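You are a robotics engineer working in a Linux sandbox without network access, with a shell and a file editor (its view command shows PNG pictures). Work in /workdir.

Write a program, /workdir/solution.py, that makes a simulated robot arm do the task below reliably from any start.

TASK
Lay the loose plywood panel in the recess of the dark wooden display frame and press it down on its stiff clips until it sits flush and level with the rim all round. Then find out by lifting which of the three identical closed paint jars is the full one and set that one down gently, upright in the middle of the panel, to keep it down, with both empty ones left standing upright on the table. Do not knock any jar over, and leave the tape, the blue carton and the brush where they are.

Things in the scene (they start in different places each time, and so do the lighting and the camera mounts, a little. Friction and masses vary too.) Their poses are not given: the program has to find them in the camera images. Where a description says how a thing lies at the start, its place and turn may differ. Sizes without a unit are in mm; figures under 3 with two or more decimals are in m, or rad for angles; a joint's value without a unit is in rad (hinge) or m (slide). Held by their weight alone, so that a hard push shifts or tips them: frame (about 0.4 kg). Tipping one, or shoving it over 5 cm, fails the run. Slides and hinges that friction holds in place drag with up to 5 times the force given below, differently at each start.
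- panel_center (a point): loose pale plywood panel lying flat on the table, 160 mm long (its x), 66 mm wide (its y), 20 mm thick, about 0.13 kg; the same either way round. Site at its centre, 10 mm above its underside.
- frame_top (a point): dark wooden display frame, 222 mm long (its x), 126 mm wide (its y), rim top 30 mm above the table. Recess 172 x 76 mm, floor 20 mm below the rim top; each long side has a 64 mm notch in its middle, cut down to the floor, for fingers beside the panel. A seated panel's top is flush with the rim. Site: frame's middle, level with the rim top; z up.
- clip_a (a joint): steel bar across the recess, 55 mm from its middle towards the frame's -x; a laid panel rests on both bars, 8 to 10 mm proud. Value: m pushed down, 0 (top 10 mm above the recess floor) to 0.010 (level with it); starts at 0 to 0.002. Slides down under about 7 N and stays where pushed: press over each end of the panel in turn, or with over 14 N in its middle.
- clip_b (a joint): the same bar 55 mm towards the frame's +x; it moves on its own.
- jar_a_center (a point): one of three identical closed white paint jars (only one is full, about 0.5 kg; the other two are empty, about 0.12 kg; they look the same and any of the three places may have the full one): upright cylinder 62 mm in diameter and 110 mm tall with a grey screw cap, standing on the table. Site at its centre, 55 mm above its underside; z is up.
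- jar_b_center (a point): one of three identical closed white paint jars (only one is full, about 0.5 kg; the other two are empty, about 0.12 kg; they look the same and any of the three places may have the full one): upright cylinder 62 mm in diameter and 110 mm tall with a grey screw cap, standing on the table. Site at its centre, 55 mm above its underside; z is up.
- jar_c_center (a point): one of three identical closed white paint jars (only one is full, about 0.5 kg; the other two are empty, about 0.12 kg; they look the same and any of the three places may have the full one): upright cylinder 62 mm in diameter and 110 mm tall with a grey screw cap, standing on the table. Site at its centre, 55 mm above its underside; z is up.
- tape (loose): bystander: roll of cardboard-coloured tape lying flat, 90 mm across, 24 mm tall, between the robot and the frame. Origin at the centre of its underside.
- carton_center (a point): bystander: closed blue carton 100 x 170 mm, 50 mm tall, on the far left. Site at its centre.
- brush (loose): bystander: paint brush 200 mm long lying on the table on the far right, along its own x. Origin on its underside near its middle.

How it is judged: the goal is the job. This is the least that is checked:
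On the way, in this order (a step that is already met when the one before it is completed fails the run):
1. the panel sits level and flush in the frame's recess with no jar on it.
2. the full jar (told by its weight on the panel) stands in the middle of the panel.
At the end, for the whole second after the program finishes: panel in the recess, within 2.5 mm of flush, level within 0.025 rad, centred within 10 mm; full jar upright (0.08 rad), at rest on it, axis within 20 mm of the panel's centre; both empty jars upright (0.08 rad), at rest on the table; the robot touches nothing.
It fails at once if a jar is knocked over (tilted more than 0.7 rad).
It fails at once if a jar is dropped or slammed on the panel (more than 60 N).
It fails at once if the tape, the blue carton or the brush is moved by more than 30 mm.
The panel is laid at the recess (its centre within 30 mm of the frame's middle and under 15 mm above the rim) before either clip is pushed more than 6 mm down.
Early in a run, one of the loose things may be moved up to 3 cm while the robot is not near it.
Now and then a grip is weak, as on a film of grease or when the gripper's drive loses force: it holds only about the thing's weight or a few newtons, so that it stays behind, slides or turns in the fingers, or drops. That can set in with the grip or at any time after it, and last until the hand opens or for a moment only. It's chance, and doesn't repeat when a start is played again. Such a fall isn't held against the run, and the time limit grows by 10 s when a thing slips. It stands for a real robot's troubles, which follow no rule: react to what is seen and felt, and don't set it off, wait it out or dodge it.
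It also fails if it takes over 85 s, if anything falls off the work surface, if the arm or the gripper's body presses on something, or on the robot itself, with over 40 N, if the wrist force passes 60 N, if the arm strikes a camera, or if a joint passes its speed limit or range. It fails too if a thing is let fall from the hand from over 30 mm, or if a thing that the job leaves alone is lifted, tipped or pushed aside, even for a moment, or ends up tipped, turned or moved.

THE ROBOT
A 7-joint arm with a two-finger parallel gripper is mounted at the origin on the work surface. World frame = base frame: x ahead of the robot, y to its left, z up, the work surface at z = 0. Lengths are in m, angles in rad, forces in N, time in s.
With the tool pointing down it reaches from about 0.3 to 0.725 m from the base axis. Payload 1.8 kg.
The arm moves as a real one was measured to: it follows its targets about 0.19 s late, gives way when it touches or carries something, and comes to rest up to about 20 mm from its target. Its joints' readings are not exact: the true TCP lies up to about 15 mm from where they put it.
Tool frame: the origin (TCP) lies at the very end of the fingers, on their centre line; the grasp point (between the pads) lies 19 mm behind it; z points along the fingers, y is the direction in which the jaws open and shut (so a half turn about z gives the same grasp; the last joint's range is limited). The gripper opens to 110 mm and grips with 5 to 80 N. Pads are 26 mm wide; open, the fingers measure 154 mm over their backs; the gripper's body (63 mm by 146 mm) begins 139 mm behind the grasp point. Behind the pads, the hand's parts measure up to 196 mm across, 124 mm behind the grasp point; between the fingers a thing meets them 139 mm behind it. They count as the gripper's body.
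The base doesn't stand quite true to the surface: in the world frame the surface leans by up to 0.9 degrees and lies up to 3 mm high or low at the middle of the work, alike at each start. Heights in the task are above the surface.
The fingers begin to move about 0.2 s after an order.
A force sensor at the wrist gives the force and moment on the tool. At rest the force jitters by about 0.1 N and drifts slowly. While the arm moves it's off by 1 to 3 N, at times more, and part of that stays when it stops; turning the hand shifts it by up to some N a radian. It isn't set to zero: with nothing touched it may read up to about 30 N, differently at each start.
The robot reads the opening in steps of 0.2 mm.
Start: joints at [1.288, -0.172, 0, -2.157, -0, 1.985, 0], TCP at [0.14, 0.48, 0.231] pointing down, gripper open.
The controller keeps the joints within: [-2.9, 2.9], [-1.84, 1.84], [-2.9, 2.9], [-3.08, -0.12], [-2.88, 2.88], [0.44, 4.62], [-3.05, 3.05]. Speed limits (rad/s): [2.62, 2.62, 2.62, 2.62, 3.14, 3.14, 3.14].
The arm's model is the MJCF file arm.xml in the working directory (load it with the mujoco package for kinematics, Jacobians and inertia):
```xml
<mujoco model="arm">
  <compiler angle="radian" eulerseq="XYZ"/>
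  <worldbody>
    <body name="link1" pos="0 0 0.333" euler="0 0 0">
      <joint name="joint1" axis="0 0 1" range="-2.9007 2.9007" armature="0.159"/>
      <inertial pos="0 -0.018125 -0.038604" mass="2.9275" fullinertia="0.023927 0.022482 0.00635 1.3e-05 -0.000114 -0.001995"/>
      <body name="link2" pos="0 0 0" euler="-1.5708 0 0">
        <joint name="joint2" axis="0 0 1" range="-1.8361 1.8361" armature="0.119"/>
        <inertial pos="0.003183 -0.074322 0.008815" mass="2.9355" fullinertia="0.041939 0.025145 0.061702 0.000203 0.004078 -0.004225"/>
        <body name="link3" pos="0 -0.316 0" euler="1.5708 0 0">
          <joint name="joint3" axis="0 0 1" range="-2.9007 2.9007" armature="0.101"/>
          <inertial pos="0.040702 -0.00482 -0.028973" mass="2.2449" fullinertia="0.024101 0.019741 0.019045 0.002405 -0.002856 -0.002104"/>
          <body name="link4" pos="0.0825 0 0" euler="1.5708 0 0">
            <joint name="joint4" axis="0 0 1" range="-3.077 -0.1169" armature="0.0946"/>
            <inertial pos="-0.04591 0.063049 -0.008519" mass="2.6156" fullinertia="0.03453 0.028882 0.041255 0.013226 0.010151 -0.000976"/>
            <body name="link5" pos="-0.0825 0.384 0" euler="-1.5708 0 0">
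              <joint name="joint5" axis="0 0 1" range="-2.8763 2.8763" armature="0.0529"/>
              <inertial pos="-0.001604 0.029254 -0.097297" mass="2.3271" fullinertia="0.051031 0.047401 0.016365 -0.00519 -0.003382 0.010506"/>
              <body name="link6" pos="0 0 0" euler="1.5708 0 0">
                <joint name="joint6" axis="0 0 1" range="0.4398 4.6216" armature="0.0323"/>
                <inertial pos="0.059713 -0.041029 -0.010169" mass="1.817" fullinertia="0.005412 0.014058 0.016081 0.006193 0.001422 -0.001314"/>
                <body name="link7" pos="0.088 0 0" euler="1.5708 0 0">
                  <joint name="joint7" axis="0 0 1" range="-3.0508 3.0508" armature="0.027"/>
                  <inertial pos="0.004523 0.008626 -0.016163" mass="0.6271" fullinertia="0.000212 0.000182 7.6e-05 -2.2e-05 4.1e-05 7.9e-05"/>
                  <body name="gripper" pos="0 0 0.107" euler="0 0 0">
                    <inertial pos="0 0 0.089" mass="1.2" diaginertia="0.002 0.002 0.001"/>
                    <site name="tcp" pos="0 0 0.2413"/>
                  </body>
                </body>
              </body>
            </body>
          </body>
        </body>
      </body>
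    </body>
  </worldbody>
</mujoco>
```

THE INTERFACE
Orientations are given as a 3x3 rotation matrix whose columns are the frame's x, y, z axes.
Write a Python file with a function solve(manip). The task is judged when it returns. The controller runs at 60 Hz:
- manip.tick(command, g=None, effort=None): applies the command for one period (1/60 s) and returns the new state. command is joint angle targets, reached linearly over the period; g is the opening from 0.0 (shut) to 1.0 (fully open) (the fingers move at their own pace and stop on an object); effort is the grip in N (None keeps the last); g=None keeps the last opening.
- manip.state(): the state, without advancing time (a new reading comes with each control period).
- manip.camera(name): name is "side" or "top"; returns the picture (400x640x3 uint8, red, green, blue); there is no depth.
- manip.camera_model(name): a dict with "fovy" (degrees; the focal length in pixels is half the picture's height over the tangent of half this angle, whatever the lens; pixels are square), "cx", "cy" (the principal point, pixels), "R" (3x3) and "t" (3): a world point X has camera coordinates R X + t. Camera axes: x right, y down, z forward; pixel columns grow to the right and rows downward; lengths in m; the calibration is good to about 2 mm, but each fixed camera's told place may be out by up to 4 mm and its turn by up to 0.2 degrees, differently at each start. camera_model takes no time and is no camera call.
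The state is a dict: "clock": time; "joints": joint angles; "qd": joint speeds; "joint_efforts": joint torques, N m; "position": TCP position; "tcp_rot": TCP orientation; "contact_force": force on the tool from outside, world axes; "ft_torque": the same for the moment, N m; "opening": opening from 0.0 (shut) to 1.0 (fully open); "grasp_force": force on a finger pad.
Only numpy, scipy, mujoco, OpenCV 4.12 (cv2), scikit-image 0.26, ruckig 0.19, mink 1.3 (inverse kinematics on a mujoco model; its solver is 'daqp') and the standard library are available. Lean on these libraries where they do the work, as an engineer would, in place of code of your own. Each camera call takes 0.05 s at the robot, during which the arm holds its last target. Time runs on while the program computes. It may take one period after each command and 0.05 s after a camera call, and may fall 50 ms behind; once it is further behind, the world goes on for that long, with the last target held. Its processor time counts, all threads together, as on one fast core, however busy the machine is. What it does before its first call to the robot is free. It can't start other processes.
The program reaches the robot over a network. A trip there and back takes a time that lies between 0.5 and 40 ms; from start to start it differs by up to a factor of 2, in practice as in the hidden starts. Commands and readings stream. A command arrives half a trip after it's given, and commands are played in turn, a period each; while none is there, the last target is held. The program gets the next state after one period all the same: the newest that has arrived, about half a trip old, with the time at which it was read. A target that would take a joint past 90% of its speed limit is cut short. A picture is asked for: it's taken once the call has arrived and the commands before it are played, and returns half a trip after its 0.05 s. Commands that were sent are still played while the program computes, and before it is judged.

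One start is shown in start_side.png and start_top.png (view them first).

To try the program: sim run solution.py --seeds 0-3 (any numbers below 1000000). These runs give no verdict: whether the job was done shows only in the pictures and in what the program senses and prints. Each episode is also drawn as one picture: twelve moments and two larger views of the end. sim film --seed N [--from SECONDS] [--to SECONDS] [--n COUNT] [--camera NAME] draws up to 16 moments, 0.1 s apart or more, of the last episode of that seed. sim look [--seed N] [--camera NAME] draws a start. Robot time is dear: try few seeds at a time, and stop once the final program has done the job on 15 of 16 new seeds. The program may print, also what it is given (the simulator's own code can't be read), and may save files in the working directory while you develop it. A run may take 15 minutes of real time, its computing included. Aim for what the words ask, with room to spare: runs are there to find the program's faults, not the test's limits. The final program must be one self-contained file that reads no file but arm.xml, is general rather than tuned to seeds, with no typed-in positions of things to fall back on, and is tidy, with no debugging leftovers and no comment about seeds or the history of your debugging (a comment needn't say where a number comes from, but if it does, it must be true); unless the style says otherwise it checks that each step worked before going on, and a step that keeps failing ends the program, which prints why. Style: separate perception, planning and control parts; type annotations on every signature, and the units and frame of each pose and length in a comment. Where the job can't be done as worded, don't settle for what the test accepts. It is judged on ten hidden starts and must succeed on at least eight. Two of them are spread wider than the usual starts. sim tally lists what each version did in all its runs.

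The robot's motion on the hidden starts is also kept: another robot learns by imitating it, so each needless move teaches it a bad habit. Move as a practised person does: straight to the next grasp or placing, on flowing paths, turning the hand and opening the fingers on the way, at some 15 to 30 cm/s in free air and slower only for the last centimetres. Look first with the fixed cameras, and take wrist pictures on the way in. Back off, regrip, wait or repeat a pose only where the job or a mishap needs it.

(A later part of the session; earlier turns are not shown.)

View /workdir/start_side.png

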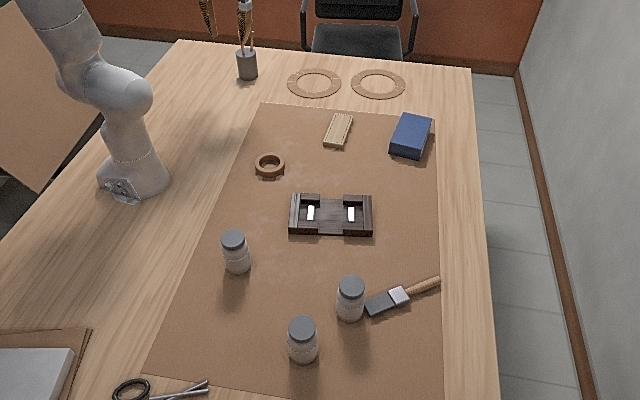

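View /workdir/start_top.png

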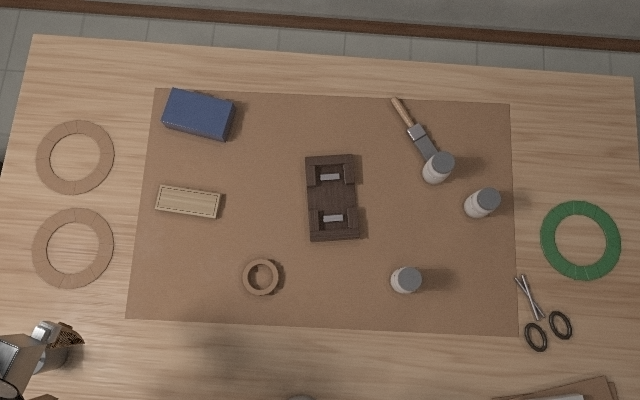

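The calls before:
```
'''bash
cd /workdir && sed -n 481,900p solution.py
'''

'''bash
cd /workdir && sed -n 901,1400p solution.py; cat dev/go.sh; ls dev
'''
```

```text
class Landmark:
    """How the frame or the panel looked at a known body pose. Comparing pictures with this copes
    with glare and shading that mislead the outline models."""

    CELL = 0.002  # m

    def __init__(self, picture: Picture, pose: Array, size: Array) -> None:
        self.pose, self.size = pose, size
        self.detail, self.clear = self.patch(picture, pose, 0)

    def patch(self, picture: Picture, pose: Array, border: int) -> tuple[Array, Array]:
        """Fine detail and its mask on the plane of the body's top, with a border in cells."""
        nx, ny = (self.size[:2] / 2 / self.CELL).astype(int) + [5 + border, 9 + border]
        x, y = np.meshgrid(np.arange(-nx, nx + 1) * self.CELL, np.arange(-ny, ny + 1) * self.CELL)
        pixels = picture.camera.for_body(pose).project(np.dstack([x, y, np.full_like(x, self.size[2])]))
        grey = np.log(cv2.remap(picture.channels[LUMA], pixels.astype(np.float32), None, cv2.INTER_LINEAR) + 10)
        clear = picture.is_clear(pixels).astype(np.float32)
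        surround = cv2.GaussianBlur(grey * clear, (0, 0), 4) / (cv2.GaussianBlur(clear, (0, 0), 4) + 1e-6)
        return np.tanh((cv2.GaussianBlur(grey, (0, 0), 1.3) - surround) / 0.12) * clear, clear

    def match(self, picture: Picture, pose: Array) -> Fit:
        """Best shift from a pose, by normalised correlation over the unhidden parts."""
        border = round(NUDGE / self.CELL) + 1
        detail, clear = self.patch(picture, pose, border)
        correlate = partial(cv2.matchTemplate, method=cv2.TM_CCORR)
        seen = np.maximum(correlate(clear, self.detail ** 2), 0.3 * np.sum(self.detail ** 2))
        score = correlate(detail, self.detail) / np.sqrt(seen * (abs(correlate(detail ** 2, self.clear)) + 1))
        fine = cv2.resize(score, None, fx=5, fy=5, interpolation=cv2.INTER_CUBIC)
        _, best, _, cell = cv2.minMaxLoc(fine)
        shift = ((np.array(cell) - 2) / 5 - border) * self.CELL
        return Fit(np.r_[placed(pose, np.r_[shift, 0]), pose[3:]], best)

    def find(self, picture: Picture) -> Fit:
        """The body pose now. It counts as moved or turned only if the picture clearly says so."""
        fit = self.match(picture, self.pose)
        if fit.support > 0.6 and math.dist(fit.value, self.pose) < 0.002:
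            return Fit(self.pose, fit.support)
        for step in (0.12, 0.12, 0.06, 0.03, 0.015):
            turned = [self.match(picture, np.r_[self.pose[:3], fit.value[3:]] + [0, 0, 0, turn, 0, 0])
                      for turn in (-step, step)]
            fit = max([fit] + turned, key=lambda f: f.support - 0.015 * (f.value[3] != self.pose[3]))
        return fit


# ---- The whole scene


@dataclass
class Scene:
    """What is known of the cell: cameras and body poses in the table frame."""

    cameras: dict[str, Camera]
    frame_mark: Landmark
    panel_mark: Landmark
    frame: Array
    panel: Array
    jars: list[Array]


def find_flat(top: Picture, shape: Shape, guesses: Sequence[Array]) -> Fit:
    """The best fit of the frame or the panel among some guesses, the likeliest first."""
    fits = []
    for guess in guesses:
        fits.append(locate([top], shape, guess, SLIDES_AND_TURNS, 0.005, (0.0, -0.035, 0.035)))
        if fits[-1].support > 0.85:
            break
    return fits[int(np.argmax([fit.support - 0.08 * rank for rank, fit in enumerate(fits)]))]


def find_jars(top: Picture, side: Picture) -> list[Array]:
    """Up to three jar poses. The top camera places a jar, the side camera may confirm it."""
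    fits: list[Fit] = []
    for guess in detect_jars([top, side], 8):
        above = locate([top], jar_shape, guess, SLIDES, 0.018)
        aside = locate([side], jar_shape, above.value, SLIDES, 0.014)
        support = (above.support + max(aside.support, 0.3)) / 2
        if support > 0.48 and all(math.dist(above.value, fit.value) > 0.05 for fit in fits):
            fits.append(Fit(above.value, support))
        if sum(fit.support > 0.65 for fit in fits) == 3:
            break
    return [fit.value for fit in sorted(fits, key=lambda fit: -fit.support)[:3]]


def find_dropped_panel(top: Picture, side: Picture, frame: Array, guesses: Sequence[Array]) -> Fit:
    """Full body pose of a panel that may have come to lie on something."""
    fits = []
    for guess in guesses:
        on_frame = math.dist(guess[:2], frame[:2]) < FRAME[1]
        start = guess + [0, 0, CLIP_Z if on_frame else 0.0, 0, 0, 0]
        fits.append(locate([top, side], raised_panel_shape if on_frame else panel_shape, start, TUMBLES, 0.024))
    best = max(fits, key=lambda fit: fit.support)
    if best.value[2] > 0.005:
        return best
    return locate([top], panel_shape, best.value * [1, 1, 0, 1, 0, 0], SLIDES_AND_TURNS, 0.012)


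def survey(top: Picture, side: Picture) -> Scene:
    """Find everything, then adjust both cameras and all poses together until the pictures agree."""
    frame = find_flat(top, frame_shape, detect_frame(top))
    panel = find_flat(top, panel_shape, detect_panel(top))
    jars = find_jars(top, side)
    if frame.support < 0.4 or panel.support < 0.5 or len(jars) < 3:
        raise Mishap("the frame, the panel and three jars are not all in sight")
    pictures = (top, side)
    shapes = [frame_shape, panel_shape] + [jar_shape] * 3
    poses = [frame.value, panel.value] + jars

    def body_camera(view: int, body: int, values: Array) -> Camera:
        """The values come in sixes: the errors of the two cameras, then the body poses."""
        sixes = values.reshape(-1, 6)
        return pictures[view].camera.nudged(sixes[view]).for_body(sixes[2 + body])

    sightings = [Sighting(picture, shape(picture.camera.for_body(pose)), partial(body_camera, view, body))
                 for view, picture in enumerate(pictures) for body, (shape, pose) in enumerate(zip(shapes, poses))
                 if picture is top or shape is not panel_shape]
    spread = np.concatenate([CAMERA_ERROR] * 2 + [SLIDES_AND_TURNS] * 2 + [SLIDES] * 3)
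    found = list(fit_edges(sightings, np.concatenate([np.zeros(12)] + poses), spread, 4).value.reshape(-1, 6))
    cameras = {"top": top.camera.nudged(found[0]), "side": side.camera.nudged(found[1])}
    view = side.with_camera(cameras["side"]).without([jar_solid(jar) for jar in found[4:]])
    return Scene(cameras, Landmark(view, found[2], FRAME), Landmark(view, found[3], PANEL),
                 found[2], found[3], found[4:])


# ======================================================================================
# Planning
# ======================================================================================

PERIOD = 1 / 60
CRUISE, BRISK, CREEP = 0.27, 0.18, 0.035  # m/s: across the table, up and down, into contact
TURN_RATE = 1.3  # rad/s
WRIST_RANGE = 2.1  # rad that plans let the last joint turn either way
REACH = (0.30, 0.76)  # m from the base axis


def stroke(delta: Array, speed: float, bow: Optional[Array] = None) -> Array:
    """A jerk-limited move by `delta` (a hand pose difference), as its offset from its goal in each
    period. `bow` (x, y in m) bends the straight line: it is how far the middle is displaced."""
    bow = np.zeros(4) if bow is None else np.r_[bow, 0, 0]
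    length = max(float(np.linalg.norm(delta[:3]) + 2 * np.linalg.norm(bow)), 0.005)
    turn = max(abs(delta[3]), 0.02)
    wish = ruckig.InputParameter(1)
    wish.target_position = [1.0]
    wish.max_velocity = [min(speed / length, TURN_RATE / turn)]
    wish.max_acceleration = [min(0.8 / length, 4.0 / turn)]
    wish.max_jerk = [min(5.0 / length, 25.0 / turn)]
    profile = ruckig.Trajectory(1)
    ruckig.Ruckig(1).calculate(wish, profile)
    times = np.arange(PERIOD, profile.duration + PERIOD, PERIOD).clip(max=profile.duration)
    done = np.array([profile.at_time(time)[0] for time in times])
    return (done - 1) * delta + 4 * done * (1 - done) * bow


def wrist_angle(xy: Array, yaw: float) -> float:
    """The last joint's angle with the hand at this place and yaw."""
    return math.atan2(xy[1], xy[0]) - yaw


def panel_grasp_yaw(hand: Array, panel: Array, frame: Array) -> float:
    """Of the equal grasps, the one with the least turning from here to the panel to the frame."""
    options = []
    for half_turns in range(-2, 3):
        pick = panel[3] + half_turns * math.pi
        lay = pick + wrap(frame[3] - pick, math.pi)
        if max(abs(wrist_angle(panel, pick)), abs(wrist_angle(frame, lay))) < WRIST_RANGE:
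            options.append((abs(pick - hand[3]) + abs(lay - pick), pick))
    return min(options, default=(0.0, wrap(panel[3], math.pi)))[1]


def clearance(xy: Array, yaw: float, size: Sequence[float], jars: Sequence[Array]) -> float:
    """Least level distance (m) between some jars and a rectangle at this place and yaw."""
    offsets = [(jar[:2] - xy[:2]) @ rot_z(yaw)[:2, :2] for jar in jars]
    return min(float(np.linalg.norm(np.maximum(abs(offset) - np.array(size[:2]) / 2, 0)))
               for offset in offsets) - JAR_RADIUS


def panel_passes_jars(start: Array, goal: Array, jars: Sequence[Array]) -> bool:
    """Whether a held panel can go straight between two hand poses below the jars' tops."""
    return all(clearance(pose, pose[3], PANEL, jars) > 0.015 for pose in np.linspace(start, goal, 15))


def jar_grasp_yaw(hand_yaw: float, jar: Array, gap: float, others: Sequence[Array]) -> float:
    """The yaw nearest the present one that keeps the fingers well clear of the other jars."""
    fingers = (2 * FINGER[-1, 1], gap + 2 * FINGER[-1, 2])

    def cost(yaw: float) -> float:
        return abs(yaw - hand_yaw) + 150 * max(0.022 - clearance(jar, yaw, fingers, others), 0)

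    yaws = hand_yaw + np.linspace(-math.pi, math.pi, 73)
    return min((yaw for yaw in yaws if abs(wrist_angle(jar, yaw)) < WRIST_RANGE), key=cost)


def weighing_order(jars: Sequence[Array], frame: Array) -> tuple[int, ...]:
    """The order with the shortest way, on average, from the frame to the full jar and back."""
    def mean_way(order: tuple[int, ...]) -> float:
        stops = np.array([frame[:2]] + [jars[k][:2] for k in order])
        return float(np.linalg.norm(np.diff(stops, axis=0), axis=1).cumsum().mean())

    return min(itertools.permutations(range(len(jars))), key=mean_way)


def carry_bow(start: Array, goal: Array, others: Sequence[Array]) -> Optional[Array]:
    """The least bow (see stroke) that takes a held jar round the others; None if there is none."""
    grid = np.arange(-0.20, 0.201, 0.01)
    bows = np.array(list(itertools.product(grid, grid)))
    done = np.linspace(0, 1, 30)[:, None]
    paths = start[:2] + done * (goal[:2] - start[:2]) + 4 * done * (1 - done) * bows[:, None]
    radii = np.linalg.norm(paths, axis=2)
    usable = (radii.min(axis=1) > min(REACH[0], radii[0, 0])) & (radii.max(axis=1) <= max(REACH[1], radii[0, 0]))
    for jar in others:
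        distance = np.linalg.norm(paths - jar[:2], axis=2)
        usable &= distance.min(axis=1) > min(2 * JAR_RADIUS + 0.030, *(distance[0, [0, -1]] - 0.003))
    if not usable.any():
        return None
    return bows[usable][np.linalg.norm(bows[usable], axis=1).argmin()]


# ======================================================================================
# Control
# ======================================================================================

# The arm's servo, identified from its motion: a spring and a damper at each joint (N m/rad,
# N m s/rad) and at the flange (along, then about, each axis), and dry friction (N m).
JOINT_STIFFNESS = np.array([40.0, 30.0, 50.0, 25.0, 35.0, 25.0, 10.0])
JOINT_DAMPING = np.array([4.9, 7.1, 5.0, 5.8, 3.0, 2.4, 1.2])
FLANGE_STIFFNESS = np.repeat([430.0, 15.0], 3)
FLANGE_DAMPING = np.repeat([37.0, 1.8], 3)
JOINT_FRICTION = np.array([0.75, 1.09, 0.8, 0.85, 0.5, 0.62, 0.36])
SERVO_DELAY = 6  # periods from a command to the reading that shows it
HAND_WEIGHT = 3.8  # N of the hand's weight that the servo does not bear by itself
GIVE = 0.00005  # m per N that the fingertips yield upward, unseen by the joints
# Starting state of Calibration, fitted to pictures of the fingers and to touches.
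ARM_ERRORS = np.array([6.5, 6.9, 3.9, -5.4, 7.5, -2.1, 0.0, 0.0, 0.0, -1.9, 0.0, 1.4]) * 1e-3
BUMP_FORCE = 14.0  # N that stop a move through free air


class Kinematics:
    """The arm's model. Positions here are in the base frame."""

    def __init__(self) -> None:
        self.model = mujoco.MjModel.from_xml_path("arm.xml")
        self.data = mujoco.MjData(self.model)
        self.config = mink.Configuration(self.model)
        self.reach = mink.FrameTask("tcp", "site", position_cost=1.0, orientation_cost=0.5)
        self.elbow_up = mink.PostureTask(self.model, cost=np.array([0, 0, 0.3, 0, 0.3, 0, 0]))
        self.elbow_up.set_target(np.zeros(7))
        self.limits = [mink.ConfigurationLimit(self.model, min_distance_from_limits=0.1)]

    def tcp(self, joints: Array) -> tuple[Array, Array, Array]:
        """Position, rotation and position Jacobian of the TCP."""
        self.data.qpos[:] = joints
        mujoco.mj_forward(self.model, self.data)
        jacobian = np.zeros((3, 7))
        mujoco.mj_jacSite(self.model, self.data, jacobian, None, self.model.site("tcp").id)
        site = self.data.site("tcp")
        return site.xpos.copy(), site.xmat.reshape(3, 3).copy(), jacobian

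    def servo(self, joints: Array, accel: Array) -> tuple[Array, Array, Array, Array]:
        """Joint stiffness and damping matrices, torques for `accel` and for 1 N upward at the TCP."""
        lift = self.tcp(joints)[2][2]
        flange, inertial = np.zeros((6, 7)), np.zeros(7)
        mujoco.mj_jacBody(self.model, self.data, flange[:3], flange[3:], self.model.body("gripper").id)
        mujoco.mj_mulM(self.model, self.data, inertial, accel)
        return (np.diag(JOINT_STIFFNESS) + flange.T * FLANGE_STIFFNESS @ flange,
                np.diag(JOINT_DAMPING) + flange.T * FLANGE_DAMPING @ flange, inertial, lift)

    def inverse(self, near: Array, position: Array, yaw: float, rounds: int) -> Array:
        down = mink.SO3.from_matrix(rot_z(yaw) @ np.diag([1.0, -1.0, -1.0]))
        self.reach.set_target(mink.SE3.from_rotation_and_translation(down, position))
        self.config.update(near)
        for _ in range(rounds):
            step = mink.solve_ik(self.config, [self.reach, self.elbow_up], 1.0, "daqp",
                                 damping=1e-5, limits=self.limits)
            self.config.integrate_inplace(np.clip(step, -0.5, 0.5), 1.0)
        return self.config.q


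class Calibration:
    """Kalman filter for where the TCP truly is, less where the joint readings put it. Its state is
    the joints' offsets (rad) and a small shift (m) and slope of the table frame."""

    def __init__(self, kinematics: Kinematics) -> None:
        self.kinematics = kinematics
        self.state = ARM_ERRORS.copy()
        self.covariance = np.diag(np.r_[[0.0015] * 7, 0.003, 0.003, 0.0015, 0.001, 0.001] ** 2)

    def basis(self, joints: Array) -> Array:
        position, _, jacobian = self.kinematics.tcp(joints)
        return np.c_[jacobian, np.eye(3), np.outer([0, 0, 1], position[:2] - [0.5, 0])]

    def error(self, joints: Array) -> Array:
        return self.basis(joints) @ self.state

    def update(self, joints: Array, directions: Array, surprise: Array, noise: Array) -> None:
        """Take in how far (m) the TCP was found from its estimate along some directions."""
        rows = directions @ self.basis(joints)
        spread = rows @ self.covariance @ rows.T + np.diag(noise ** 2)
        if surprise @ np.linalg.solve(spread, surprise) < 4.0 ** 2:
            gain = self.covariance @ rows.T @ np.linalg.inv(spread)
            self.state = self.state + gain @ surprise
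            self.covariance = self.covariance - gain @ rows @ self.covariance


class Arm:
    """Plays overlapping strokes on the robot. Its methods take and give true hand poses; `goal`
    and `ahead` are hand poses as the joint readings have them."""

    def __init__(self, manip: Any, kinematics: Kinematics) -> None:
        self.manip, self.kinematics = manip, kinematics
        self.calibration = Calibration(kinematics)
        self.state = manip.state()
        self.opening: Optional[float] = None  # share of MAX_GAP
        self.effort: Optional[float] = None  # N
        self.least_grip = 0.0  # N, the lowest pad force since the last grasp
        self.load = 0.0  # N, the weight of what is held
        self.push = 0.0  # N, downward
        self.trim = np.zeros(7)  # N m
        self.friction = np.zeros(7)  # N m
        self.forces = deque([self.state["contact_force"]], maxlen=30)
        self.zero = self.force(1, np.zeros(3))
        self.halt(self.reading())

    # ---- Senses

    @property
    def gap(self) -> float:
        return self.state["opening"] * MAX_GAP

    def reading(self) -> Array:
        joints = self.state["joints"]
        position, rot, _ = self.kinematics.tcp(joints)
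        rough = joints[0] + joints[2] - joints[6]
        yaw = rough + wrap(math.atan2(rot[1, 0], rot[0, 0]) - rough, 2 * math.pi)
        return np.r_[(position - TABLE_ORIGIN) @ TABLE_AXES, yaw]

    def pose(self) -> Array:
        error = self.calibration.error(self.state["joints"]) + [0, 0, GIVE * max(self.force(2)[2], 0)]
        return self.reading() + np.r_[error, 0]

    def target(self) -> Array:
        """The hand pose at which the strokes under way will end."""
        return self.goal + np.r_[self.calibration.error(self.joints_for(self.goal, 6)), 0]

    def force(self, periods: int, zero: Optional[Array] = None) -> Array:
        """Mean force on the tool over the last periods, since the sensor was last zeroed."""
        return np.mean(list(self.forces)[-periods:], axis=0) - (self.zero if zero is None else zero)

    def zero_force(self, periods: int = 5) -> None:
        self.zero = self.zero + self.force(periods)

    def note_sighting(self, eye: Array, seen: Array) -> None:
        """A camera at `eye` saw the TCP in line with the point `seen` (m)."""
        position = self.pose()[:3]
        across = np.cross(position - eye, [0, 0, 1])
        directions = np.array([v / np.linalg.norm(v) for v in (across, np.cross(position - eye, across))])
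        self.calibration.update(self.state["joints"], directions, directions @ (seen - position),
                                np.array([0.001, 0.002]))

    # ---- Servo

    def joints_for(self, reading: Array, rounds: int) -> Array:
        position = TABLE_AXES @ reading[:3] + TABLE_ORIGIN
        return self.kinematics.inverse(self.path[-1], position, reading[3], rounds)

    def goal_at_present_height(self) -> Array:
        return np.r_[self.goal[:2], self.reading()[2], self.goal[3]]

    def halt(self, reading: Array) -> None:
        """Drop all strokes and hold a pose close to the present one."""
        self.goal, self.ahead = reading, np.zeros((0, 4))
        self.path = deque([self.state["joints"]], maxlen=SERVO_DELAY + 1)
        self.path.extend([self.joints_for(reading, 3)] * self.path.maxlen)

    def step(self) -> None:
        """One period: command the target that makes the soft servo give the torque the path needs."""
        joints = self.joints_for(self.goal + self.ahead[:1].sum(axis=0), 2)
        self.ahead = self.ahead[1:]
        self.path.append(joints)
        speed = (joints - self.path[-2]) / PERIOD
        accel = (joints - 2 * self.path[-2] + self.path[-3]) / PERIOD ** 2
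        stiffness, damping, inertial, lift = self.kinematics.servo(joints, accel)
        error = self.tracking_error()
        self.trim = np.clip(self.trim + 1.5 * PERIOD * stiffness @ error.clip(-0.005, 0.005), -1.2, 1.2)
        moving = np.tanh(speed / 0.01)
        friction = JOINT_FRICTION * (moving + 0.85 * (1 - abs(moving)) * np.tanh(error / 0.003))
        self.friction += 0.4 * (friction - self.friction)
        torque = (damping @ speed + inertial + self.friction + self.trim
                  + lift * (HAND_WEIGHT + self.load - self.push))
        command = joints + 0.6 * error + np.linalg.solve(stiffness, torque)
        self.state = self.manip.tick(command, self.opening, self.effort)
        self.forces.append(self.state["contact_force"])
        self.least_grip = min(self.least_grip, self.state["grasp_force"])

    def tracking_error(self) -> Array:
        """Joint error (rad), leaving out what a slightly different delay or noise would explain,
        and the height while pressing."""
        wanted = self.joints_for(self.goal_at_present_height(), 2) if self.push else self.path[0]
        error = wanted - self.state["joints"]
        speed = (self.path[1] - self.path[0]) / PERIOD
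        error = error - speed * np.clip(error @ speed / (speed @ speed + 1e-3), -0.03, 0.03)
        return error - error.clip(-0.0004, 0.0004)

    def wait(self, seconds: float) -> None:
        for _ in range(round(seconds / PERIOD)):
            self.step()

    # ---- Moves

    def set_gap(self, gap: float, effort: Optional[float] = None) -> None:
        self.opening, self.effort = gap / MAX_GAP, effort

    def begin(self, pose: Sequence[float], speed: float, bow: Optional[Array] = None) -> None:
        """Start a stroke to a hand pose, on top of whatever is left of earlier strokes."""
        goal = np.array(pose, float)
        goal[:3] -= self.calibration.error(self.joints_for(goal, 6))
        self.begin_by(goal - self.goal, speed, bow)

    def begin_by(self, delta: Sequence[float], speed: float, bow: Optional[Array] = None) -> None:
        shorter, self.ahead = sorted([self.ahead, stroke(np.array(delta), speed, bow)], key=len)
        self.ahead[:len(shorter)] += shorter
        self.goal = self.goal + delta
```

```text

    def brake(self) -> None:
        """Give up the strokes under way and come to rest quickly but smoothly."""
        if len(self.ahead) > 1:
            way = np.linspace(1, 0, 10).cumsum()[:, None] * (self.ahead[1] - self.ahead[0])
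            self.goal = self.goal + self.ahead[0] - way[0] + way[-1]
            self.ahead = way - way[-1]
        self.wait((len(self.ahead) + SERVO_DELAY) * PERIOD)

    def distance_left(self) -> float:
        """Way (m) still to go, counting a turn by the way the fingers' backs go."""
        return float(np.linalg.norm(self.ahead[:1] * [1, 1, 1, 0.1]))

    def run(self, within: float = 0.0, watch: Optional[Callable[[], None]] = None) -> None:
        """Play the strokes until the goal is within a distance (m); stop at a bump."""
        while len(self.ahead) and self.distance_left() >= within:
            self.step()
            if np.linalg.norm(self.force(3)) > max(BUMP_FORCE, np.linalg.norm(self.force(8))):
                self.halt(self.reading())
                raise Mishap("the hand bumped into something")
            if watch:
                watch()

    def lower(self, pose: Sequence[float], depth: float, margin: float, speed: float = BRISK) -> bool:
        """Go down to a hand pose and up to `depth` (m) further, creeping from `margin` (m) above
        it. Stop, and return True, on touching something."""
        self.begin(np.add(pose, [0, 0, margin, 0]), speed)
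        creeping = False
        while len(self.ahead):
            if not creeping and len(self.ahead) < 10:
                self.begin_by([0, 0, -margin - depth, 0], CREEP)
                creeping = True
            self.step()
            if self.force(2)[2] > 3.5 + self.load + 3.0 * np.linalg.norm(self.state["qd"]):
                self.halt(self.goal_at_present_height())
                return True
        return False

    def press(self, force: float) -> tuple[float, float]:
        """From a touch, bear down until the tool feels `force` (N) and has stopped sinking, then
        ease off. Return the TCP's height (m) at the touch and under the full force."""
        heights = [self.pose()[2]]
        for _ in range(round(4.0 / PERIOD)):
            short = force + 2.0 - self.force(2)[2]
            sinking = np.ptp(heights[-3:]) > 0.0005
            rate = np.clip(5.0 * short, -50, 15 if sinking else 50)  # N/s
            self.push = float(np.clip(self.push + rate * PERIOD, 8.0, force + 25))
            self.step()
            heights.append(self.pose()[2])
            if short < 3.0 and np.ptp(heights[-7:]) < 0.0005:
                break
        self.halt(self.goal_at_present_height())
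        for push in np.linspace(0.7 * self.push, 0, 8):
            self.push = push
            self.step()
        return heights[0], heights[-1]


# ======================================================================================
# The job
# ======================================================================================

TRIES = 5
PANEL_GAP, JAR_GAP, PRESS_GAP = 0.086, 0.090, 0.010  # m between the open fingers
PANEL_GRIP, JAR_GRIP = 70.0, 45.0  # N
PANEL_WEIGHT, EMPTY_WEIGHT, FULL_WEIGHT = 1.3, 1.2, 4.9  # N
DIVIDING_WEIGHT = (EMPTY_WEIGHT + FULL_WEIGHT) / 2
PANEL_TIP_Z, JAR_TIP_Z = 0.004, 0.042  # m from a thing's underside up to the tips that grasp it
PANEL_CARRY_Z, JAR_CARRY_Z = 0.065, 0.048  # m, height of a carried thing's underside
JAR_CARRY_SPEED = 0.22  # m/s
PANEL_HOVER = 0.055  # m from the panel's underside up to the TCP when it is last looked at
OVER_JARS_Z = 0.145  # m, TCP height that clears the jars
WEIGHING_LIFT = 0.020  # m
PRESS_X = 0.060  # m from the frame's middle to where an end of the panel is pressed
PRESS_FORCE = 44.0  # N, enough for the stiffest single clip
CLIP_TRAVEL = (0.0068, 0.0118)  # m by which a laid panel's middle sinks if both clips go down


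class Job:
    """The task's steps, each with its check, and the ways back from a mishap."""

    def __init__(self, manip: Any, kinematics: Kinematics) -> None:
        self.manip = manip
        self.scene = self.first_look()
        self.arm = Arm(manip, kinematics)
        self.home = self.arm.pose()
        self.panel_laid = False
        self.panel_gap = PANEL_GAP
        self.tip = 0.0  # m from the held thing's underside up to the fingertips
        self.jar_in_hand: Optional[int] = None
        self.is_full: dict[int, bool] = {}  # by jar, once it has been weighed

    def run(self) -> None:
        self.attempt("seat the panel", self.seat_panel, self.recover_panel)
        self.attempt("stand the full jar on the panel", self.weigh_down_panel, self.recover_jars)

    def attempt(self, name: str, step: Callable[[], None], recover: Callable[[], None]) -> None:
        for earlier_tries in range(TRIES):
            try:
                if earlier_tries:
                    recover()
                return step()
            except Mishap as mishap:
                print(f"trying to {name}: {mishap}")
        self.let_go()
        raise Failure(f"could not {name} in {TRIES} tries")

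    # ---- Looking

    def first_look(self) -> Scene:
        for _ in range(TRIES):
            shots = {name: self.manip.camera(name) for name in ("top", "side")}
            try:
                return survey(*(Picture(Camera.from_model(self.manip.camera_model(name), len(rgb)), rgb)
                                for name, rgb in shots.items()))
            except Mishap as mishap:
                print(f"looking over the table: {mishap}")
        raise Failure("could not make out the scene")

    def look(self, name: str) -> Picture:
        picture = Picture(self.scene.cameras[name], self.manip.camera(name))
        self.arm.state = self.manip.state()
        return picture

    def look_past_hand(self) -> Picture:
        """A side picture with the hand masked out. A hand at rest is first located in it."""
        arm = self.arm
        picture = self.look("side")
        if np.linalg.norm(arm.state["qd"]) < 0.03 and not len(arm.ahead):
            hand = np.r_[arm.pose(), 0, 0]
            fit = locate([picture], partial(finger_shape, arm.gap), hand, SLIDES, 0.010)
            if fit.support > 0.6:
                arm.note_sighting(picture.camera.eye, fit.value[:3])
        hand = np.r_[arm.pose(), 0, 0]
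        return picture.without([placed(hand, solid) for solid in hand_solids(arm.gap)])

    def pause_and_look(self) -> Picture:
        self.arm.wait(0.04)
        picture = self.look_past_hand()
        self.arm.step()
        self.arm.zero_force(2)
        return picture

    def behind_jars(self, picture: Picture, pose: Array) -> Picture:
        """The picture without the jars that stand nearer the camera than a body pose."""
        eye = picture.camera.eye[:2]
        return picture.without([jar_solid(jar) for jar in self.scene.jars
                                if math.dist(jar[:2], eye) < math.dist(pose[:2], eye) - 0.02])

    def track_frame(self, picture: Picture) -> None:
        fit = self.scene.frame_mark.find(self.behind_jars(picture, self.scene.frame))
        if fit.support > 0.5:
            self.scene.frame = fit.value

    def track_panel(self, picture: Picture) -> bool:
        fit = self.scene.panel_mark.find(self.behind_jars(picture, self.scene.panel))
        if fit.support > 0.5:
            self.scene.panel = fit.value
        return fit.support > 0.5

    def track_jar(self, picture: Picture, k: int) -> bool:
        """Find a jar again: where it was, unless it is seen clearly better a little way off."""
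        pose = self.scene.jars[k]
        pictures = [self.behind_jars(picture, pose)]
        fit = locate(pictures, jar_shape, pose, SLIDES, 0.004)
        if fit.support < 0.85:
            far = locate(pictures, jar_shape, pose, SLIDES, NUDGE)
            if far.support > max(fit.support + 0.1, 0.68):
                fit = far
        if fit.support > 0.6:
            self.scene.jars[k] = fit.value
        return fit.support > 0.6

    def track_standing_jars(self, picture: Picture) -> None:
        for k in range(len(self.scene.jars)):
            if k != self.jar_in_hand:
                self.track_jar(picture, k)

    # ---- Holding

    def grasp(self, width: float, effort: float) -> None:
        """Shut the fingers on a thing of this width (m)."""
        arm = self.arm
        arm.set_gap(0.0, effort)
        arm.wait(0.2)
        arm.zero_force(8)
        for _ in range(round(0.6 / PERIOD)):
            arm.step()
            if arm.state["grasp_force"] > 0.8 * effort:
                break
        arm.least_grip = arm.state["grasp_force"]
        arm.wait(0.05)
        if abs(arm.gap - width) > 0.009:
            raise Mishap(f"the fingers shut to {1000 * arm.gap:.0f} mm, not {1000 * width:.0f} mm")

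    def check_held(self, width: float) -> None:
        if self.arm.gap < width - 0.012:
            raise Mishap("it slipped out of the fingers")

    def check_hanging(self, share: float) -> None:
        """The jar's weight must be on the wrist, all but this share of it."""
        self.check_held(2 * JAR_RADIUS)
        if self.arm.force(8)[2] > share * self.arm.load:
            raise Mishap("the jar slid down in the fingers")

    def check_firm(self) -> None:
        self.check_hanging(0.7)
        if self.arm.least_grip < 0.5 * JAR_GRIP:
            raise Mishap("the grip on the jar gave way")

    def start_release(self, gap: float) -> None:
        self.arm.load = 0.0
        self.arm.set_gap(gap)
        self.arm.step()

    def finish_release(self) -> None:
        arm = self.arm
        for _ in range(round(0.6 / PERIOD)):
            if arm.gap > arm.opening * MAX_GAP - 0.012 and arm.state["grasp_force"] < 1.0:
                return
            arm.step()

    def release(self, gap: float) -> None:
        self.start_release(gap)
        self.finish_release()

    def let_go(self) -> None:
        """After a mishap: stop, put down whatever is held where it is, and open the fingers."""
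        arm = self.arm
        arm.brake()
        if arm.opening == 0.0 and arm.gap > 0.012:
            here = arm.target()
            if arm.load and arm.force(3)[2] < arm.load + 2.0:
                arm.lower([*here[:2], min(self.tip, here[2]), here[3]], 0.003, 0.0, 2 * CREEP)
            self.release(min(arm.gap + 0.026, MAX_GAP))
        arm.load = 0.0

    def rise(self, height: float, within: float = 0.0) -> None:
        """Go straight up to a TCP height (m); return when it is within a distance (m)."""
        climb = height - self.arm.target()[2]
        if climb > 0.001:
            self.arm.begin_by([0, 0, climb, 0], BRISK)
        self.arm.run(within)

    def line_up(self, pose: Array) -> None:
        """Shift over a hand pose; the end of the shift merges with the descent that follows."""
        self.arm.begin([*pose[:2], self.arm.target()[2], pose[3]], BRISK)
        self.arm.run(0.006)

    def stand_aside(self) -> list[Picture]:
        """Take the arm out of the cameras' way and return the top and side pictures."""
        self.rise(OVER_JARS_Z + FRAME[2], 0.03)
        self.arm.begin(self.home, CRUISE)
        self.arm.run()
        return [self.look("top"), self.look("side")]

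    # ---- The panel

    def seat_panel(self) -> None:
        if not self.panel_laid:
            self.pick_panel()
            self.carry_panel()
            pressed = self.lay_panel() and self.press_middle()
            self.start_release(PANEL[1] + 0.016)
            seated = pressed and self.looks_seated()
            self.finish_release()
            if seated:
                return
            print("the panel is not seated for certain: pressing its ends")
        self.press_ends()

    def pick_panel(self) -> None:
        arm, scene = self.arm, self.scene
        yaw = panel_grasp_yaw(arm.pose(), scene.panel, scene.frame)
        hover = np.r_[scene.panel[:2], scene.panel[2] + PANEL_HOVER, yaw]
        arm.set_gap(self.panel_gap)
        if math.dist(arm.pose()[:2], hover[:2]) > 0.06:
            arm.begin(hover + [0, 0, 0.04, 0], CRUISE)
            arm.run(0.07)
        arm.begin(hover, BRISK)
        arm.run(0.003)
        picture = self.look_past_hand()
        if not self.track_panel(picture):
            raise Mishap("the panel is not where it was")
        self.track_frame(picture)
        grasp = np.r_[scene.panel[:3] + [0, 0, PANEL_TIP_Z], yaw + wrap(scene.panel[3] - yaw, math.pi)]
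        self.line_up(grasp)
        if arm.lower(grasp, 0.0, 0.006):
            if arm.pose()[2] > scene.panel[2] + PANEL[2] - 0.006:
                self.panel_gap = min(self.panel_gap + 0.012, MAX_GAP)
                raise Mishap("a finger landed on top of something")
            arm.begin_by([0, 0, 0.003, 0], CREEP)
        self.grasp(PANEL[1], PANEL_GRIP)
        self.tip = arm.pose()[2] - scene.panel[2]
        arm.load = PANEL_WEIGHT

    def carry_panel(self) -> None:
        """Bring the grasped panel to just above the frame's rim."""
        arm, scene = self.arm, self.scene
        watch = partial(self.check_held, PANEL[1])
        hand = arm.pose()
        yaw = hand[3] + wrap(scene.frame[3] - hand[3], math.pi)
        hover = np.r_[scene.frame[:2], FRAME[2] + 0.014 + self.tip, yaw]
        low = panel_passes_jars(hand, hover, scene.jars)
        lift = max((PANEL_CARRY_Z if low else OVER_JARS_Z) - scene.panel[2], 0.03)
        arm.begin_by([0, 0, lift, 0], BRISK)
        arm.run(0.6 * lift if low else 0.03, watch)
        arm.begin([*hover[:2], hand[2] + lift, yaw], CRUISE)
        arm.run(0.04, watch)
        arm.begin(hover, BRISK)
        arm.run(watch=watch)

    def lay_panel(self) -> bool:
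        """Compare the held panel with the frame in one picture and lower it onto the clips.
        True if the hand felt it arrive."""
        arm, scene = self.arm, self.scene
        for earlier_tries in range(2):
            picture = self.pause_and_look()
            panel = self.locate_held_panel(picture, bool(earlier_tries))
            self.track_frame(picture.without([panel_solid(panel)]))
            miss = scene.frame - panel
            laid = arm.pose() + [miss[0], miss[1], CLIP_Z - panel[2], wrap(miss[3], math.pi)]
            self.line_up(laid)
            touched = arm.lower(laid, 0.006, 0.008)
            self.check_held(PANEL[1])
            if arm.pose()[2] - laid[2] < 0.006:
                return touched
            print("the panel stopped above the clips")
            self.rise(arm.target()[2] + 0.008)
        raise Mishap("the panel does not go into the recess")

    def locate_held_panel(self, picture: Picture, may_have_slid: bool) -> Array:
        """Body pose of the held panel. One picture gives only a line of sight to it: the panel is
        at the height at which it was grasped or, if it slid, where that line is between the jaws."""
        hand = self.arm.pose()
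        held = np.r_[hand - [0, 0, self.tip, 0], 0, 0]
        fit = locate([self.behind_jars(picture, held)], raised_panel_shape, held, SWINGS_IN_HAND, 0.018)
        if fit.support < 0.5:
            raise Mishap("the panel has shifted in the fingers")
        panel, jaws = fit.value, rot_z(hand[3])[:, 1]
        sight = panel[:3] - picture.camera.eye
        if abs(sight @ jaws) > 0.4 * np.linalg.norm(sight):
            slide = sight * ((hand[:3] - panel[:3]) @ jaws) / (sight @ jaws)
            if may_have_slid or slide[2] < -0.003:
                panel[:3] += slide
                self.tip -= slide[2]
        return panel

    def press_middle(self) -> bool:
        """Press the laid panel down while still holding it. True if both clips went down."""
        touch, bottom = self.arm.press(PRESS_FORCE)
        print(f"pressed in its middle, the panel sank {1000 * (touch - bottom):.1f} mm")
        return CLIP_TRAVEL[0] < touch - bottom < CLIP_TRAVEL[1] and self.arm.least_grip > 0.5 * PANEL_GRIP

    def press_ends(self) -> None:
        """Press over one clip and then over the other with the fingertips. While the second end
        is up, the first meets the recess floor early, so that one is pressed home last."""
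        arm, scene = self.arm, self.scene
        yaw = arm.pose()[3] + wrap(scene.frame[3] - arm.pose()[3], math.pi)
        proud = CLIP_Z + PANEL[2]
        next_stop = scene.jars[weighing_order(scene.jars, scene.frame)[0]]
        near, far = sorted((placed(scene.frame, np.array([x, 0, 0])) for x in (-PRESS_X, PRESS_X)),
                           key=partial(math.dist, next_stop[:3]))
        for end, top in ((near, proud), (far, proud), (near, FRAME[2] + 0.003)):
            self.rise(proud + 0.016, 0.014)
            arm.set_gap(PRESS_GAP)
            arm.begin([*end[:2], arm.target()[2], yaw], CRUISE)
            arm.run(0.012)
            if arm.gap > PRESS_GAP + 0.035:
                arm.wait(0.1)
            if not arm.lower([*end[:2], top, yaw], 0.016, 0.005) or arm.pose()[2] > proud + 0.007:
                raise Mishap("the panel is not lying in the recess")
            bottom = arm.press(PRESS_FORCE)[1]
            if bottom > FRAME[2] + 0.006:
                raise Mishap(f"an end of the panel stays {1000 * (bottom - FRAME[2]):.0f} mm proud")
        if not self.looks_seated():
            raise Mishap("the panel does not look level")

    def looks_seated(self) -> bool:
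        """Whether the panel is seen level in the recess. The picture serves for the jars too."""
        scene = self.scene
        picture = self.look_past_hand()
        self.track_standing_jars(picture)
        seated = scene.frame + [0, 0, FLOOR_Z, 0, 0, 0]
        fit = locate([self.behind_jars(picture, seated)], panel_shape, seated, SLIDES_AND_TURNS, 0.008)
        offset = (fit.value - seated)[:3] @ body_rotation(seated)
        scene.panel = fit.value
        return bool(fit.support > 0.45 and np.all(abs(offset[:2]) < (RECESS - PANEL[:2]) / 2 + 0.004))

    def recover_panel(self) -> None:
        """Let go and find the panel again: from where the hand is, if it stayed behind."""
        arm, scene = self.arm, self.scene
        self.let_go()
        self.panel_laid = False
        hand = arm.pose()
        if not scene.panel[2] and math.dist(hand[:2], scene.panel[:2]) < 0.12:
            self.rise(PANEL_HOVER)
            if self.track_panel(self.pause_and_look()):
                return
        top, side = self.stand_aside()
        side = side.without([jar_solid(jar) for jar in scene.jars])
        guesses = detect_panel(top)[:3] + [np.r_[hand[:2], 0, hand[3], 0, 0]]
        fit = find_dropped_panel(top, side, scene.frame, guesses)
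        if fit.support < 0.6:
            raise Mishap("the panel is not in sight")
        scene.panel = fit.value
        scene.panel_mark = Landmark(side, scene.panel, PANEL)
        self.track_frame(side.without([panel_solid(scene.panel)]))
        corners = (panel_solid(scene.panel)[:4] - scene.frame[:3]) @ body_rotation(scene.frame)
        self.panel_laid = bool(np.all(abs(corners) < [*(RECESS / 2 + 0.002), CLIP_Z + 0.006]))
        if self.panel_laid:
            arm.set_gap(PRESS_GAP)
            arm.begin([*scene.frame[:2], OVER_JARS_Z, wrap(scene.frame[3], math.pi)], CRUISE)
            arm.run(0.02)

    # ---- The jars

    def weigh_down_panel(self) -> None:
        order = weighing_order(self.scene.jars, self.scene.frame)
        for k in [k for k in order if self.is_full.get(k)] or [k for k in order if k not in self.is_full]:
            self.pick_jar(k)
            weight, seen_lifted = self.weigh_jar(k)
            if weight > DIVIDING_WEIGHT:
                self.is_full[k] = True
                return self.place_jar(k)
            felt_lifted = self.put_back_jar()
            if not (seen_lifted or felt_lifted):
                raise Mishap("the jar may not have left the table")
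            self.is_full[k] = False
        self.is_full.clear()
        raise Mishap("no jar felt full")

    def pick_jar(self, k: int) -> None:
        arm, jars = self.arm, self.scene.jars
        hand = arm.pose()
        yaw = jar_grasp_yaw(hand[3], jars[k], JAR_GAP, jars[:k] + jars[k + 1:])
        if math.dist(hand[:2], jars[k][:2]) > 0.012 or arm.gap < 2 * JAR_RADIUS + 0.01:
            height = OVER_JARS_Z + max(jar[2] for jar in jars)
            room = min(math.dist(hand[:2], jar[:2]) for jar in jars) - JAR_RADIUS - 0.09
            self.rise(height, 0.036 + float(np.clip(0.7 * room, 0.0, 0.06)))
            arm.set_gap(JAR_GAP)
            arm.begin([*jars[k][:2], height, yaw], CRUISE)
            arm.run(0.035)
        else:
            self.line_up(np.r_[jars[k][:3], yaw])
        arm.begin([*jars[k][:2], jars[k][2] + JAR_TIP_Z, yaw], BRISK)
        arm.run()
        self.grasp(2 * JAR_RADIUS, JAR_GRIP)
        self.tip, self.jar_in_hand = JAR_TIP_Z, k

    def weigh_jar(self, k: int) -> tuple[float, bool]:
        """Lift the grasped jar a little. Return its weight (N) and whether it is seen in the air."""
        arm = self.arm
        arm.load = DIVIDING_WEIGHT
        arm.begin_by([0, 0, WEIGHING_LIFT, 0], BRISK)
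        arm.run(watch=partial(self.check_held, 2 * JAR_RADIUS))
        arm.wait(0.08)
        picture = self.look_past_hand()
        self.track_standing_jars(picture)
        arm.wait(0.17)
        weight = float(-arm.force(10)[2])
        arm.load = max(weight, 0.5)
        arm.zero_force(10)
        print(f"jar {k + 1} pulls with {weight:.1f} N")
        jar, hand = self.scene.jars[k], arm.pose()
        picture = self.behind_jars(picture, jar)
        standing, lifted = (locate([picture], jar_shape, np.r_[hand[:2], z, 0, 0, 0], STAYS, 0.0).support
                            for z in (jar[2], hand[2] - self.tip))
        if standing > lifted + 0.2 or arm.least_grip < 0.5 * JAR_GRIP:
            raise Mishap("the grip on the jar was too weak to weigh it")
        return weight, lifted > max(standing + 0.15, 0.45)

    def put_back_jar(self) -> bool:
        """True if the jar met the table at the height of the grasp, so that it did hang in the air."""
        arm = self.arm
        spot = arm.target() - [0, 0, WEIGHING_LIFT, 0]
        as_grasped = arm.lower(spot, 0.005, 0.005) and arm.pose()[2] - spot[2] < 0.012
        self.release(JAR_GAP)
        self.jar_in_hand = None
        return as_grasped

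    def carry_jar(self, k: int, spot: Array, extra: float, watch: Callable[[], None]) -> None:
        """Carry the lifted jar to above a hand pose: low and round the others if that can be done,
        and `extra` (m) higher than usual."""
        arm, jars = self.arm, self.scene.jars
        hand = arm.target()
        bow = carry_bow(hand, spot, jars[:k] + jars[k + 1:])
        height = (JAR_CARRY_Z if bow is not None else JAR_HEIGHT + 0.02) + self.tip + extra
        arm.begin_by([0, 0, max(height - hand[2], 0.0), 0], BRISK)
        arm.run(0.005 if extra else 0.022, watch)
        arm.begin([*spot[:2], arm.target()[2], spot[3]], JAR_CARRY_SPEED, bow)
        arm.run(0.015, watch)

    def place_jar(self, k: int) -> None:
        """Stand the lifted jar in the middle of the panel, draw the hand clear and check."""
        arm, scene = self.arm, self.scene
        spot = np.r_[scene.panel[:2], FRAME[2] + self.tip, arm.target()[3]]
        margin = 0.016
        try:
            self.carry_jar(k, spot, 0.0, self.check_firm)
cd /workdir; cat solution.py dev/wrap.py > dev/logged.py; python dev/run.py dev/logged.py $1 r
cal.py
ctl.py
fake.py
go.sh
ident.py
ident2.py
logged.py
mont.py
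ov.py
perc.py
plot.py
press.py
probe0.py
probe1.py
probe2.py
run.py
show.py
t1.py
t2.py
t3.py
t5.py
t6.py
t7.py
t8.py
t9.py
task2.py
v2.py
v3.py
v4.py
wrap.py
z.py
```

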